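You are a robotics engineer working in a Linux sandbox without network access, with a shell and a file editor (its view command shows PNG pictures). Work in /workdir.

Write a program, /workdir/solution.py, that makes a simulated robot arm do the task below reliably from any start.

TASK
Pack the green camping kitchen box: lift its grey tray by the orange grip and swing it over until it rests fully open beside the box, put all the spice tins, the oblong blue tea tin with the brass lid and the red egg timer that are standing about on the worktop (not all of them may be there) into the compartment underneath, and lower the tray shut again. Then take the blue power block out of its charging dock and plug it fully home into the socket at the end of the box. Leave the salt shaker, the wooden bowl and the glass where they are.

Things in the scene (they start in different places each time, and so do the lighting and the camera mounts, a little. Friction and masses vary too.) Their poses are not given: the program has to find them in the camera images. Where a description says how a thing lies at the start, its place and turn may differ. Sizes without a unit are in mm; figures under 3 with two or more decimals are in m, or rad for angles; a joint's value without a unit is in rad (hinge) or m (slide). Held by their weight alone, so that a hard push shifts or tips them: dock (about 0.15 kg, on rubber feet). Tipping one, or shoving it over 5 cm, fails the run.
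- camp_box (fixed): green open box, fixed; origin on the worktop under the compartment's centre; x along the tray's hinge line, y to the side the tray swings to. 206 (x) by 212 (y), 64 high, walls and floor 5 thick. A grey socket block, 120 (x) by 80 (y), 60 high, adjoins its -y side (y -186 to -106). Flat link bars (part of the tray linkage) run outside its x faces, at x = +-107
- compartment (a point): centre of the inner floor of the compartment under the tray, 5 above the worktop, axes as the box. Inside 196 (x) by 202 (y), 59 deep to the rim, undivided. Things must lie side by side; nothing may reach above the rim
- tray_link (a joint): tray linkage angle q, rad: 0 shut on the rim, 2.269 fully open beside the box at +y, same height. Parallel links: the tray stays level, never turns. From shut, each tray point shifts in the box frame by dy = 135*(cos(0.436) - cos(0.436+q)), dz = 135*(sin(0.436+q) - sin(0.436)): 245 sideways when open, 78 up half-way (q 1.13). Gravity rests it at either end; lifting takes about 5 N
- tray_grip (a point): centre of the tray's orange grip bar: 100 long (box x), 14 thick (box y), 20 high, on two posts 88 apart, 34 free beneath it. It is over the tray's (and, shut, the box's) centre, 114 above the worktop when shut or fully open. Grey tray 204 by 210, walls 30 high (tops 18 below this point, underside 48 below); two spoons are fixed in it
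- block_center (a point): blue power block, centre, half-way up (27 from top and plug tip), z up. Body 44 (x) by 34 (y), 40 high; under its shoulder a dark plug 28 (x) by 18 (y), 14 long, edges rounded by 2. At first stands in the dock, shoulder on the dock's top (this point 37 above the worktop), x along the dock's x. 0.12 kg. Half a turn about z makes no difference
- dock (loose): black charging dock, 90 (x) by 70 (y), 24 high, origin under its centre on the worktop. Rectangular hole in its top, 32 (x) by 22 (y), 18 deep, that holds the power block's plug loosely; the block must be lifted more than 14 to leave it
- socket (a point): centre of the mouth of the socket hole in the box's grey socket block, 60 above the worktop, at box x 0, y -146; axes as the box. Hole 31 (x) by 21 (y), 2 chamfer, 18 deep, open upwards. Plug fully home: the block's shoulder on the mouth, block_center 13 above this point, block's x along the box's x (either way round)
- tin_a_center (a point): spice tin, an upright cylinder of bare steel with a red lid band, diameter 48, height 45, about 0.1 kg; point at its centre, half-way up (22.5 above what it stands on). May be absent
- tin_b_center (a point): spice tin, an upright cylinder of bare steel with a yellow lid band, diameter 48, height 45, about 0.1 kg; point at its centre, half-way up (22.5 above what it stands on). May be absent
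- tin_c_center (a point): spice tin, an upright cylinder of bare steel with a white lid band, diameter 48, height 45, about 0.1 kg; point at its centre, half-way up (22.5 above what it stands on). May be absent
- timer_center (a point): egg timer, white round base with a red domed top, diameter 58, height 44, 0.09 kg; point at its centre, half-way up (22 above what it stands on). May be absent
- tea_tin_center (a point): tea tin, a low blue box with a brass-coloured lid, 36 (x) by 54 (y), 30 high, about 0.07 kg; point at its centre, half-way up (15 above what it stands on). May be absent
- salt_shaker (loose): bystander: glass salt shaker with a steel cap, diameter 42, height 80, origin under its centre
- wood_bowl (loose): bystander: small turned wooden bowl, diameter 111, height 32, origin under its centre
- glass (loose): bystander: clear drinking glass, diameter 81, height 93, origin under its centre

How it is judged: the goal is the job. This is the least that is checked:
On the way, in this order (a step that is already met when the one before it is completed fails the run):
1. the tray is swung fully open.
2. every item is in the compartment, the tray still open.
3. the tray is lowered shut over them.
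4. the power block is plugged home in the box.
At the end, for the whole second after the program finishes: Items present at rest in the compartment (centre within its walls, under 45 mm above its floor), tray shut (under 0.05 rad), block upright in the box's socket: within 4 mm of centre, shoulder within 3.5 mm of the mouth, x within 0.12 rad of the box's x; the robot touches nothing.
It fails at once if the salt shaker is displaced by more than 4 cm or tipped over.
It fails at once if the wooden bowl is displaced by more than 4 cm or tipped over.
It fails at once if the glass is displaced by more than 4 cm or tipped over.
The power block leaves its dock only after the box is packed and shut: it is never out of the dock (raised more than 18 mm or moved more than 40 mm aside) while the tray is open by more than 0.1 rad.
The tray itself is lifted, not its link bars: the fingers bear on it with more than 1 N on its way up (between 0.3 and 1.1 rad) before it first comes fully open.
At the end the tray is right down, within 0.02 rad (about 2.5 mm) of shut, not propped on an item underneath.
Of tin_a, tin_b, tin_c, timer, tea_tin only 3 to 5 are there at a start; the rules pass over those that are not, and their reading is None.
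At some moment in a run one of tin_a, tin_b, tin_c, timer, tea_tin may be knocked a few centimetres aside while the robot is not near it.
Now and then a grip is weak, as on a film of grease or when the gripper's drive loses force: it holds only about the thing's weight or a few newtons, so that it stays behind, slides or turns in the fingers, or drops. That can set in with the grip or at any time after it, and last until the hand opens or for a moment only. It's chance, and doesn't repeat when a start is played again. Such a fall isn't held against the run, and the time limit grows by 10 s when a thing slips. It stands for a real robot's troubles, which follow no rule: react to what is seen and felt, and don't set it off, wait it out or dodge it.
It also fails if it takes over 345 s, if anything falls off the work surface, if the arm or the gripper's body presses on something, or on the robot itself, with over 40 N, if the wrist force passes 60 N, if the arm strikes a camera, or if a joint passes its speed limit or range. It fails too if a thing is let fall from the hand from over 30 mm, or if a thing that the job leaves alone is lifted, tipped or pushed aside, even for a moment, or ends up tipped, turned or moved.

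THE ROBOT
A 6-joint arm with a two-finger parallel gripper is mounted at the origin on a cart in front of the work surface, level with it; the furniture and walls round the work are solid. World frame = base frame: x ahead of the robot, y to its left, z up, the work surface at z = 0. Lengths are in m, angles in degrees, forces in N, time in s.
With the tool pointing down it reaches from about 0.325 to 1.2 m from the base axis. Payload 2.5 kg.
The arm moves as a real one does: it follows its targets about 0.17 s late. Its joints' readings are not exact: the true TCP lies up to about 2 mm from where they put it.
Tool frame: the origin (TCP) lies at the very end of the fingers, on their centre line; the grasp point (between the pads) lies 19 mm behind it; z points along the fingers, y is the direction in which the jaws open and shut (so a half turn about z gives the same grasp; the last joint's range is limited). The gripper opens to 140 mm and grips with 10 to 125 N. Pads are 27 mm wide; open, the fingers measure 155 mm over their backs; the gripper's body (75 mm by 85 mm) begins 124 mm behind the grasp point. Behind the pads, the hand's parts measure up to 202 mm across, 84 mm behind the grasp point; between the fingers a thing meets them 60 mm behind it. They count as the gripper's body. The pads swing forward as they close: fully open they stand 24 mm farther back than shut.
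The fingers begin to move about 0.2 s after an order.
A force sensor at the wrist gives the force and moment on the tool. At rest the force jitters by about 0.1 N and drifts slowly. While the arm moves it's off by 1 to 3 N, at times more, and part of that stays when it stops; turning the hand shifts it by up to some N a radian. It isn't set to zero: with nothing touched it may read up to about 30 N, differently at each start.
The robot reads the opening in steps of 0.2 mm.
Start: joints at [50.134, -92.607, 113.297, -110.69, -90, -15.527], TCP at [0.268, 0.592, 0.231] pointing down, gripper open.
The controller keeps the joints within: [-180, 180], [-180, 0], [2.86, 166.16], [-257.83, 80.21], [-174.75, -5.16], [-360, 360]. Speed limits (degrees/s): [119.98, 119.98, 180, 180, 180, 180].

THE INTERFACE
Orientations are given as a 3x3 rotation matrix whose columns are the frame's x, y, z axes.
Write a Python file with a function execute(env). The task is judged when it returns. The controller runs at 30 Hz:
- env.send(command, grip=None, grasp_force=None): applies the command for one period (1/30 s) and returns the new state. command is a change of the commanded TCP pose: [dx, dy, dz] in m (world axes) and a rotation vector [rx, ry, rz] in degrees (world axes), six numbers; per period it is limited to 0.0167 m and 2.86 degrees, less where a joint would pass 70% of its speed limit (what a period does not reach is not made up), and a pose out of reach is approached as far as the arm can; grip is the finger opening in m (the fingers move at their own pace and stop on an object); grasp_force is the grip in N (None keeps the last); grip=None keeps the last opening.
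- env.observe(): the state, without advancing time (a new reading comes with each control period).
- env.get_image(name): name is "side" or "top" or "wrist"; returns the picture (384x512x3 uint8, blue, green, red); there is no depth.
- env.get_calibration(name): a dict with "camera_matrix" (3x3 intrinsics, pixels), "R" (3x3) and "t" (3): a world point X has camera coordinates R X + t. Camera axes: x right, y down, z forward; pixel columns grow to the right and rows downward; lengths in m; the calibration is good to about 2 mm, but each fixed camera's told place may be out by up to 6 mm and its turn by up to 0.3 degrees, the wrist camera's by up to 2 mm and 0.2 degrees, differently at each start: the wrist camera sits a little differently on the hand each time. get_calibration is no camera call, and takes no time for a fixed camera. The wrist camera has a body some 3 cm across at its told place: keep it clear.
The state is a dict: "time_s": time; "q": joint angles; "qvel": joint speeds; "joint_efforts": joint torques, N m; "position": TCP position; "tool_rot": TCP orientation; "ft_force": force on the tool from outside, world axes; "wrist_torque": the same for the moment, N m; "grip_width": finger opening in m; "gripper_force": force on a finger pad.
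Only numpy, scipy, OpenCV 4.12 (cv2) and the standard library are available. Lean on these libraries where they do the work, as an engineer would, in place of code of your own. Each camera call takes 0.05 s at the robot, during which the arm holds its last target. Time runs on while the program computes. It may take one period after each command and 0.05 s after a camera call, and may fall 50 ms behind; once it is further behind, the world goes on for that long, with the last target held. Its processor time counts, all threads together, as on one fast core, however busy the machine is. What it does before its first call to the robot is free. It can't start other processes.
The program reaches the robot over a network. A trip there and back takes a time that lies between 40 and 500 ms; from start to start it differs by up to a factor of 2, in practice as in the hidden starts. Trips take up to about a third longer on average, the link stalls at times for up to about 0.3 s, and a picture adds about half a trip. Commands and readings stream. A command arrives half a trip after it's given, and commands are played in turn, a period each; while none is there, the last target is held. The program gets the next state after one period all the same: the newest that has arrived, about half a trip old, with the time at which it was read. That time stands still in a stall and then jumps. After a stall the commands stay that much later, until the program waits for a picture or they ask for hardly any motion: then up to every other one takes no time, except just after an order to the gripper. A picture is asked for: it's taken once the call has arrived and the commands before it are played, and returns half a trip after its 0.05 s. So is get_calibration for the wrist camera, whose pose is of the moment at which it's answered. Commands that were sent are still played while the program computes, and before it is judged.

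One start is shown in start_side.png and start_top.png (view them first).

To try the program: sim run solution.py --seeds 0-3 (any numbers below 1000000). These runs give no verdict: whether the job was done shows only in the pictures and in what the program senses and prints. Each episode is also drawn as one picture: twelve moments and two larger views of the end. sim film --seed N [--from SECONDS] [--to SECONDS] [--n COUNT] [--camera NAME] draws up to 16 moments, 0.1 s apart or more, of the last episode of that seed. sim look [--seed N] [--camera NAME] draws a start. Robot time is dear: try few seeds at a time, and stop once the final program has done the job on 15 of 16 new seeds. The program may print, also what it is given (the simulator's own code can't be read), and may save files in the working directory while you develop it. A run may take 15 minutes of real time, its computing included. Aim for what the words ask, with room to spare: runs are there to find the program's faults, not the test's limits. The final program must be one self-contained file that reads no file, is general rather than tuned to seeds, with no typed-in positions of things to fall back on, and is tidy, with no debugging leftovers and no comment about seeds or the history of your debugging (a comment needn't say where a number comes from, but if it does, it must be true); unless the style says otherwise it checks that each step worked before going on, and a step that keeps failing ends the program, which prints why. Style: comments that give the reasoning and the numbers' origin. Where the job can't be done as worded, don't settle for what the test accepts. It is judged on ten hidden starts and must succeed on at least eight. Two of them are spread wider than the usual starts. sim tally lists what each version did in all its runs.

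View /workdir/start_side.png

View /workdir/start_top.png

```bash
cd /workdir; ls -la; sim --help; nproc; python3 -c "import cv2,scipy,numpy;print(cv2.__version__,scipy.__version__,numpy.__version__)"
```

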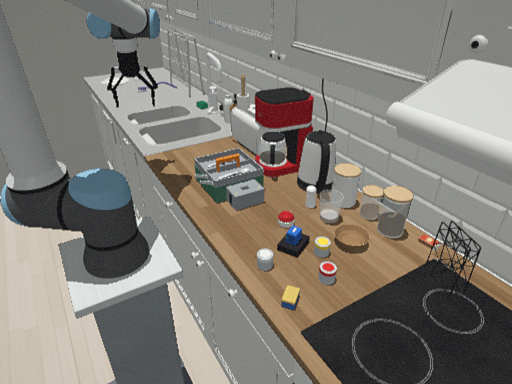

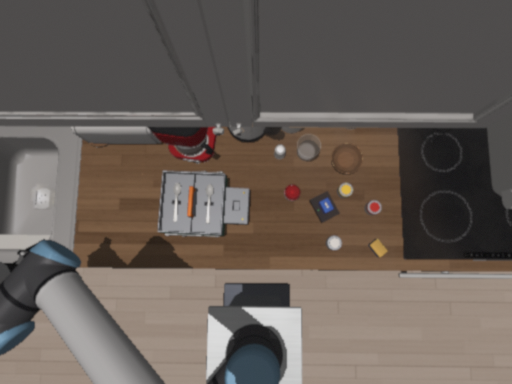

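```text
total 556
drwxr-xr-x  3 agent agent   4096 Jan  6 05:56 .
drwxr-xr-x 23 root  root    4096 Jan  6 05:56 ..
drwxr-xr-x  2 agent agent   4096 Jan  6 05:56 pics
-rw-r--r--  1 agent agent 353186 Jan  1  1970 start_side.png
-rw-r--r--  1 agent agent 199731 Jan  1  1970 start_top.png
usage: sim [-h] {run,look,film,tally} ...

positional arguments:
  {run,look,film,tally}

options:
  -h, --help            show this help message and exit
4
4.12.0 1.16.1 2.3.5
```

```bash
cd /workdir; for c in run look film tally; do sim $c --help; done; ls pics; sim look --seed 1; ls pics
```

```text
usage: sim run [-h] [--seeds SEEDS] [--film] program

positional arguments:
  program

options:
  -h, --help     show this help message and exit
  --seeds SEEDS
  --film
usage: sim look [-h] [--seed SEED] [--camera CAMERA]

options:
  -h, --help       show this help message and exit
  --seed SEED
  --camera CAMERA
usage: sim film [-h] [--seed SEED] [--from START] [--to STOP] [--n N]
                [--camera CAMERA]

options:
  -h, --help       show this help message and exit
  --seed SEED
  --from START
  --to STOP
  --n N
  --camera CAMERA
usage: sim tally [-h] [program]

positional arguments:
  program

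options:
  -h, --help  show this help message and exit
picture: /workdir/pics/look_1.png
look_1.png
```

View /workdir/pics/look_1.png

```bash
cd /workdir; for s in 2 3 4 5 6 7 8 9 10 11 12 13; do sim look --seed $s --camera top; done; ls pics; python3 -c "
import cv2;print(cv2.imread('pics/look_1.png').shape)"
```

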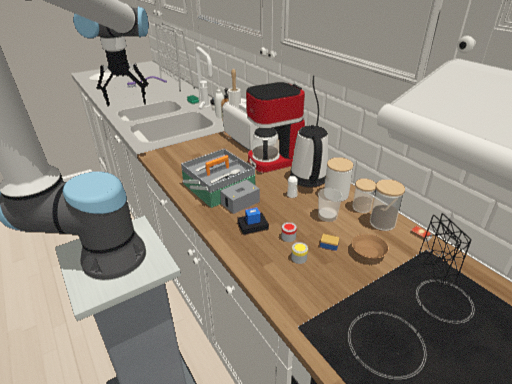

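```text
picture: /workdir/pics/look_2.png
picture: /workdir/pics/look_3.png
picture: /workdir/pics/look_4.png
picture: /workdir/pics/look_5.png
picture: /workdir/pics/look_6.png
picture: /workdir/pics/look_7.png
picture: /workdir/pics/look_8.png
picture: /workdir/pics/look_9.png
picture: /workdir/pics/look_10.png
picture: /workdir/pics/look_11.png
picture: /workdir/pics/look_12.png
picture: /workdir/pics/look_13.png
look_1.png
look_10.png
look_11.png
look_12.png
look_13.png
look_2.png
look_3.png
look_4.png
look_5.png
look_6.png
look_7.png
look_8.png
look_9.png
(384, 512, 3)
```

```bash
cd /workdir; python3 -c "
import cv2,numpy as np
ims=[cv2.resize(cv2.imread(f'pics/look_{s}.png')[100:290,60:440],None,fx=1.7,fy=1.7,interpolation=cv2.INTER_CUBIC) for s in range(2,14)]
cv2.imwrite('m.png',np.vstack([np.hstack(ims[i:i+3]) for i in range(0,12,3)]))"
```

View /workdir/m.png

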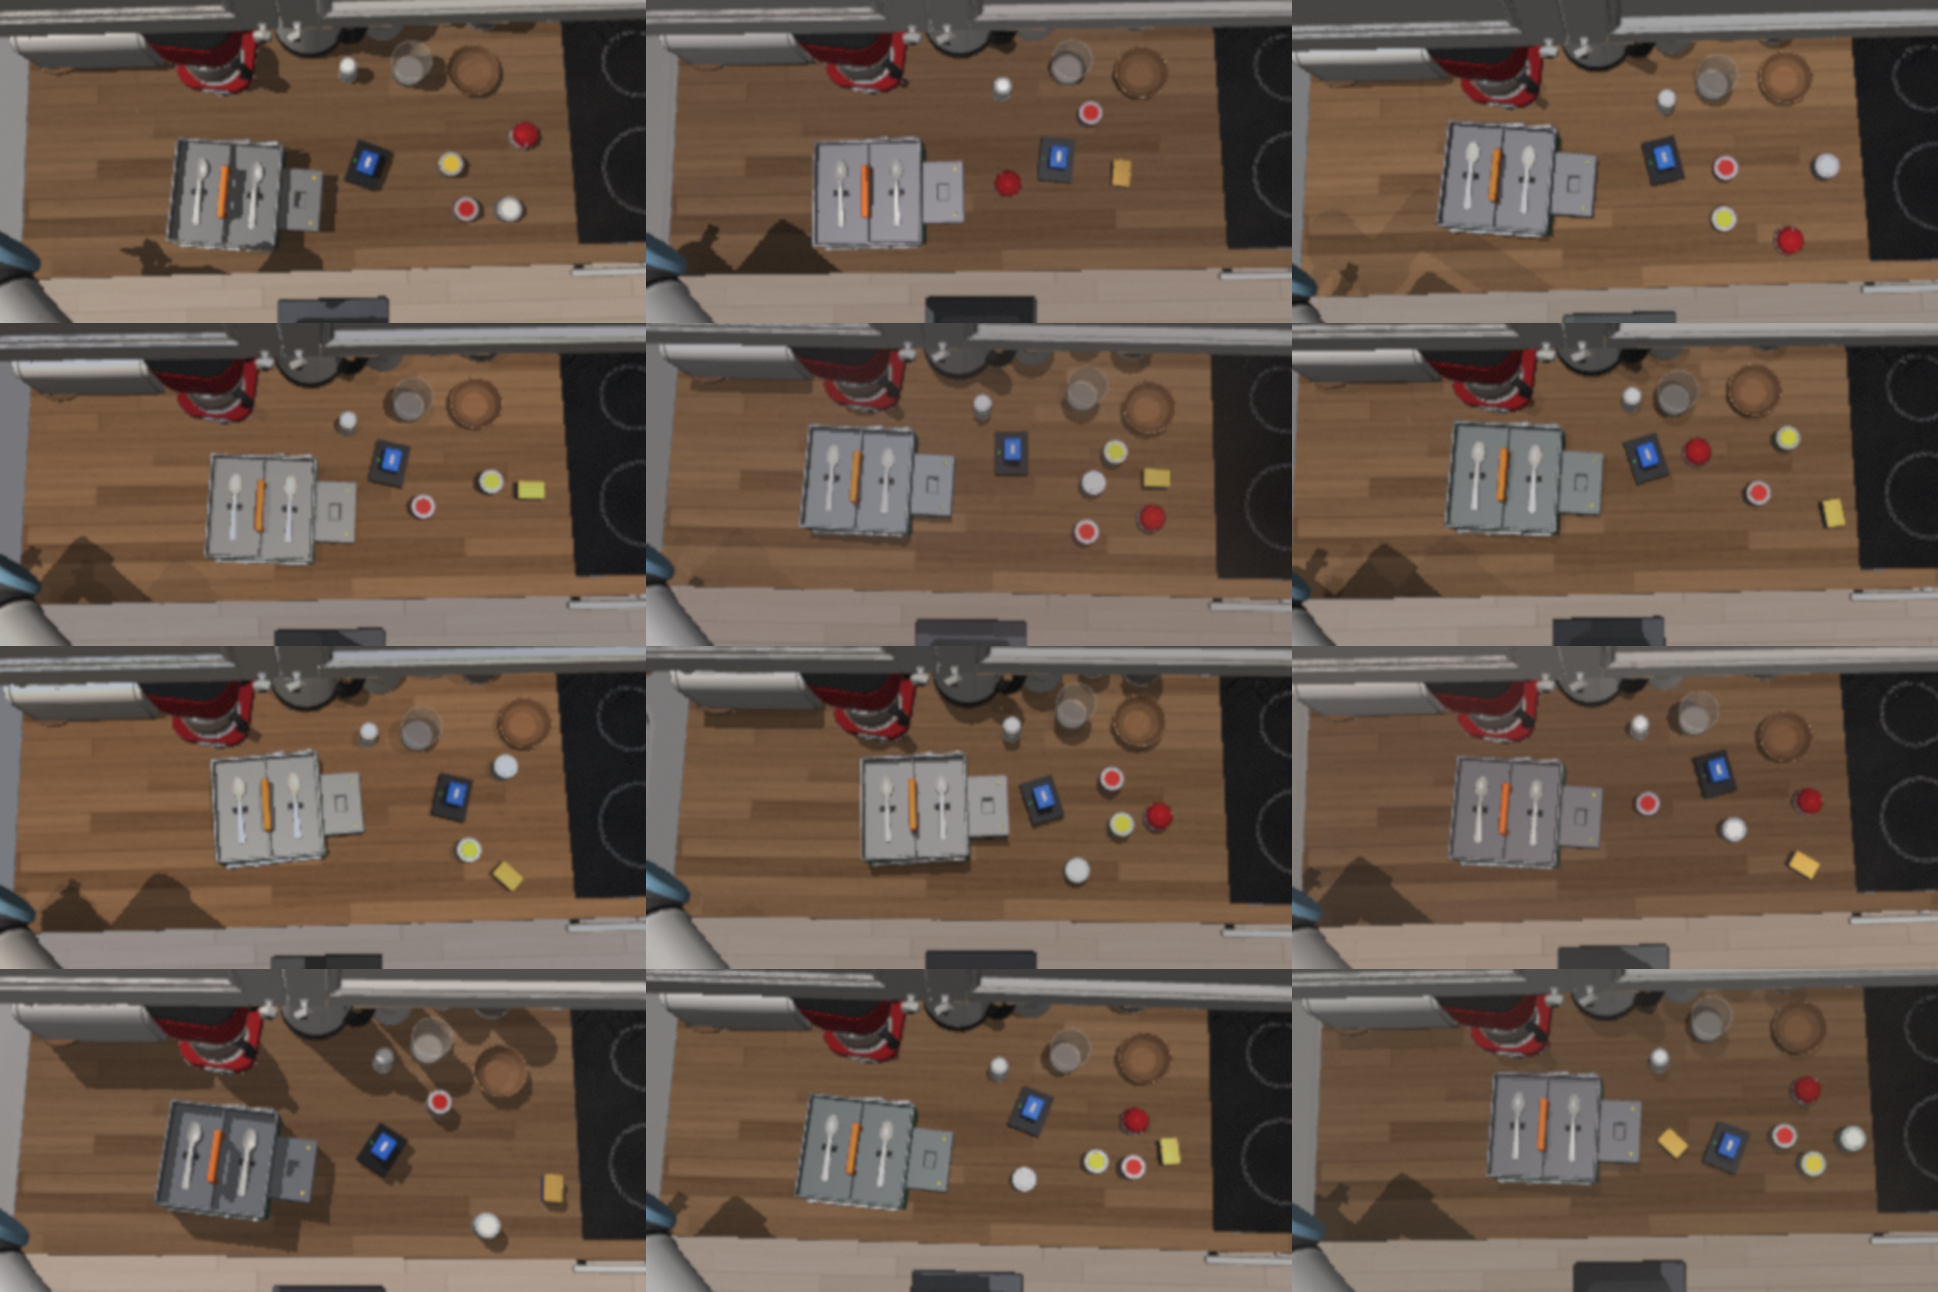

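```bash
cd /workdir; mkdir -p d; cat > p0.py <<'E'
import numpy as np, cv2, pickle, time
np.set_printoptions(precision=4,suppress=True,linewidth=150)
def execute(env):
    s=env.observe(); print(s)
    out={}
    for n in ['top','side','wrist']:
        c=env.get_calibration(n); print(n,c, 'pos',-np.array(c['R']).T@np.array(c['t']), env.observe()['time_s'])
        im=env.get_image(n); print(env.observe()['time_s'])
        out[n]=(im,c); cv2.imwrite(f'd/p0_{n}.png',im)
    R=np.array(s['tool_rot']);p=np.array(s['position'])
    print('cam in tool',R.T@(-np.array(c['R']).T@np.array(c['t'])-p), R.T@np.array(c['R']).T)
    pickle.dump(out,open('d/p0.pkl','wb'))
    for i in range(30):
        s=env.send([0,0,0.003 if i<10 else 0,0,0,0],grip=0.0 if i>3 else None); print(s['time_s'],s['position'],s['grip_width'],s['ft_force'],s['gripper_force'])
    for i in range(40):
        s=env.send([0,0,0,0,0,0]); print(s['time_s'],s['grip_width'],s['gripper_force'])
    cv2.imwrite('d/p0_wrist2.png',env.get_image('wrist'))
E
sim run p0.py --seeds 0
```

```text
seed 0: ran (4.84 s)
  peaks (forces smoothed over 0.04 s; joint_speed as a share of its limit): {'wrist_N': 0.65, 'joint_speed': 0.05}
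  printed:
    {'time_s': 0.0, 'q': array([  50.1326,  -92.6078,  113.2989, -110.6893,  -90.0003,  -15.5303]), 'qvel': array([ 0.0309, -0.0309, -0.0954, -0.0411, -0.0742,  0.0047]), 'joint_efforts': array([  0.0171, -40.107 , -44.7068,  -4.2825,  -0.0137,   0.0084]), 'position': array([0.2679, 0.5922, 0.2312]), 'tool_rot': array([[ 0.4121,  0.9111, -0.    ],
           [ 0.9111, -0.4121, -0.    ],
           [-0.    , -0.    , -1.    ]]), 'ft_force': array([  3.8982,   7.5762, -12.6955]), 'wrist_torque': array([ 0.1804, -0.2258, -0.0785]), 'gripper_force': 0.0, 'grip_width': 0.13991900000000002}
    top {'camera_matrix': array([[398.7665,   0.    , 254.6439],
           [  0.    , 398.7665, 189.2546],
           [  0.    ,   0.    ,   1.    ]]), 'R': array([[ 0.0026, -1.    ,  0.0021],
           [-0.988 , -0.0029, -0.1543],
           [ 0.1543, -0.0017, -0.988 ]]), 't': array([0.0025, 0.5368, 1.3255])} pos [0.3258 0.0064 1.3925] 0.0
    0.2
    side {'camera_matrix': array([[370.1834,   0.    , 256.5033],
           [  0.    , 370.1834, 189.229 ],
           [  0.    ,   0.    ,   1.    ]]), 'R': array([[ 0.8298, -0.5578, -0.0205],
           [-0.3064, -0.4244, -0.8521],
           [ 0.4665,  0.7133, -0.523 ]]), 't': array([-0.4348,  0.2265,  1.1386])} pos [-0.1011 -0.9585  0.7796] 0.2
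    0.45
    wrist {'camera_matrix': array([[302.917 ,   0.    , 256.9513],
           [  0.    , 302.917 , 192.5226],
           [  0.    ,   0.    ,   1.    ]]), 'R': array([[ 0.9115, -0.4112,  0.0006],
           [-0.3987, -0.8835,  0.246 ],
           [-0.1006, -0.2245, -0.9693]]), 't': array([-0.0147,  0.5989,  0.6217])} pos [0.3147 0.6626 0.4553] 0.6
    0.8667
    cam in tool [ 0.0834  0.0136 -0.2241] [[ 0.001  -0.9693 -0.2459]
     [ 1.      0.0008  0.0008]
     [-0.0006 -0.2459  0.9693]]
    0.8917 [0.2679 0.5922 0.2312] 0.13991900000000002 [  3.9467   7.5407 -12.6204] 0.0
    0.9417 [0.2679 0.5922 0.2312] 0.13991900000000002 [  3.845    7.4493 -12.65  ] 0.0
    0.9667 [0.2679 0.5922 0.2312] 0.13991900000000002 [  3.8606   7.4756 -12.626 ] 0.0
    1.0083 [0.2679 0.5923 0.2312] 0.13991900000000002 [  3.9311   7.5993 -12.7409] 0.0
    1.0333 [0.2679 0.5922 0.2312] 0.13991900000000002 [  3.9243   7.6069 -12.6283] 0.0
    1.075 [0.2679 0.5922 0.2312] 0.13991900000000002 [  3.8361   7.739  -13.1838] 0.0
    1.1083 [0.2678 0.5921 0.2317] 0.13991900000000002 [  3.9699   7.7104 -13.6618] 0.0
    1.1417 [0.2678 0.5921 0.2327] 0.13991900000000002 [  3.9664   7.8456 -13.1752] 0.0
    1.175 [0.2678 0.5921 0.2341] 0.13991900000000002 [  3.94     7.2875 -13.2456] 0.0
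    1.2 [0.2678 0.5921 0.2354] 0.13991900000000002 [  4.3347   8.1281 -13.5276] 0.0
    1.2417 [0.2678 0.5921 0.2379] 0.13991900000000002 [  3.4895   7.9619 -13.2881] 0.0
    1.275 [0.2678 0.5922 0.2403] 0.13991900000000002 [  3.5341   7.5826 -13.0284] 0.0
    1.3083 [0.2679 0.5922 0.2429] 0.13991900000000002 [  2.8981   7.9039 -13.241 ] 0.0
    1.3417 [0.2679 0.5922 0.2456] 0.13991900000000002 [  3.5337   7.9626 -13.74  ] 0.0
    1.375 [0.2679 0.5922 0.2484] 0.137629 [  3.8656   8.487  -13.6997] 0.0
    1.4 [0.2679 0.5923 0.2506] 0.132133 [  3.9226   8.5548 -13.5746] 0.0
    1.4417 [0.268  0.5923 0.254 ] 0.121828 [  3.9501   7.0584 -12.4918] 0.0
    1.475 [0.268  0.5924 0.2562] 0.113584 [  3.9681   7.7976 -12.0477] 0.0
    1.5083 [0.268  0.5924 0.2578] 0.10511100000000001 [  4.2723   7.943  -12.5187] 0.0
    1.5417 [0.268  0.5924 0.259 ] 0.09686700000000001 [  3.7436   7.9878 -12.4833] 0.0
    1.5667 [0.268  0.5924 0.2595] 0.090684 [  3.6306   7.652  -12.5645] 0.0
    1.6083 [0.268  0.5924 0.2603] 0.08015 [  3.8951   8.0392 -12.5367] 0.0
    1.6417 [0.268  0.5923 0.2606] 0.071906 [  4.0576   7.6144 -12.4393] 0.0
    1.6667 [0.2679 0.5923 0.2607] 0.065494 [  4.1039   7.598  -12.8072] 0.0
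    1.7 [0.2679 0.5923 0.2609] 0.05725 [  3.9355   7.6621 -12.9127] 0.0
    1.7417 [0.2679 0.5923 0.261 ] 0.046716 [  3.918    7.7252 -12.7773] 0.0
    1.775 [0.2679 0.5923 0.2611] 0.038472 [  3.8835   7.8847 -12.8581] 0.0
    1.8083 [0.2679 0.5922 0.2611] 0.030228 [  3.9292   7.7502 -12.9344] 0.0
    1.8417 [0.2679 0.5922 0.2612] 0.021755 [  3.916    7.6817 -12.873 ] 0.0
    1.875 [0.2679 0.5923 0.2612] 0.013511 [  3.8636   7.6903 -12.8135] 0.0
    1.9083 0.005267 0.0
    1.9417 0.000458 0.0
    1.975 0.0 0.0
    2.0083 0.0 0.0
    2.0333 0.0 0.0
    2.075 0.0 0.0
    2.1083 0.0 0.0
    2.1417 0.0 0.0
    2.175 0.0 0.0
    2.2083 0.0 0.0
    2.2417 0.0 0.0
    2.275 0.0 0.0
    2.3083 0.0 0.0
    2.3417 0.0 0.0
    2.375 0.0 0.0
    2.4083 0.0 0.0
    2.4417 0.0 0.0
    2.4583 0.0 0.0
    2.5083 0.0 0.0
    2.5417 0.0 0.0
    2.575 0.0 0.0
    2.6083 0.0 0.0
    2.6417 0.0 0.0
    2.675 0.0 0.0
    2.7083 0.0 0.0
    2.7417 0.0 0.0
    2.775 0.0 0.0
    2.8083 0.0 0.0
    2.8417 0.0 0.0
    2.875 0.0 0.0
    2.9083 0.0 0.0
    2.9417 0.0 0.0
    2.975 0.0 0.0
    3.0 0.0 0.0
    3.0417 0.0 0.0
    3.075 0.0 0.0
    3.1083 0.0 0.0
    3.1417 0.0 0.0
    3.175 0.0 0.0
    3.2083 0.0 0.0
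seed 0 drawn, picture: /workdir/pics/film_1_0.png
1 run
```

View /workdir/d/p0_wrist.png

View /workdir/pics/film_1_0.png

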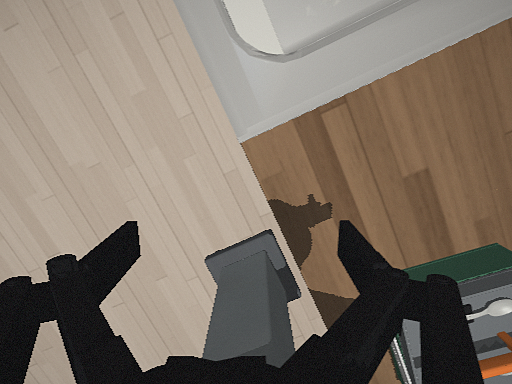

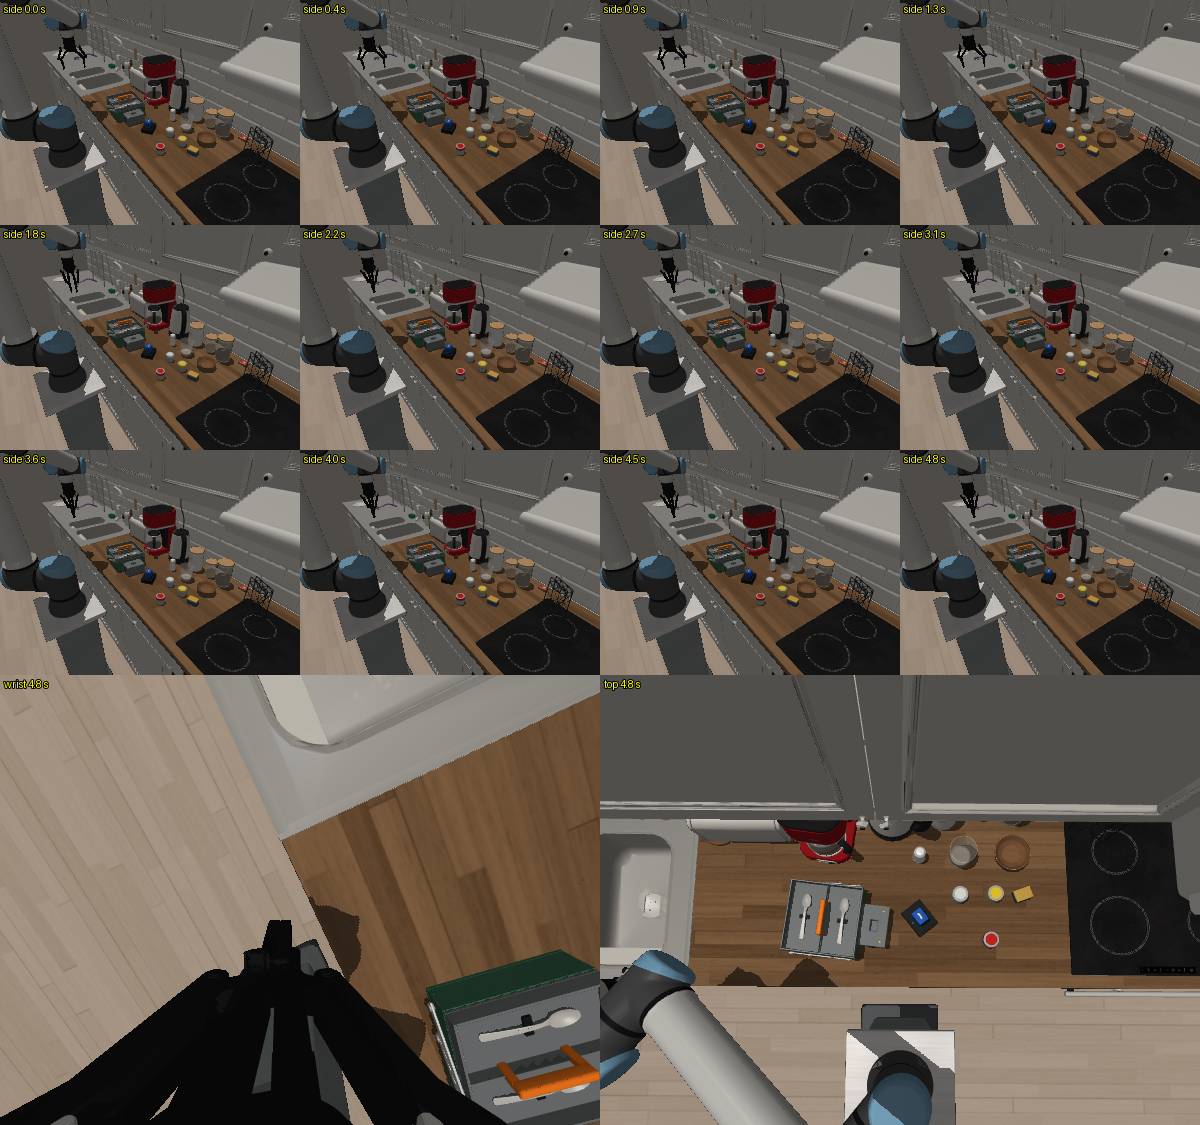

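```bash
cd /workdir; python3 -c "
import cv2,numpy as np
a=[cv2.resize(cv2.imread(f'd/p0_{n}.png'),None,fx=2,fy=2,interpolation=cv2.INTER_CUBIC) for n in ['top','side']]
cv2.imwrite('m.png',np.hstack(a))"
```

View /workdir/m.png

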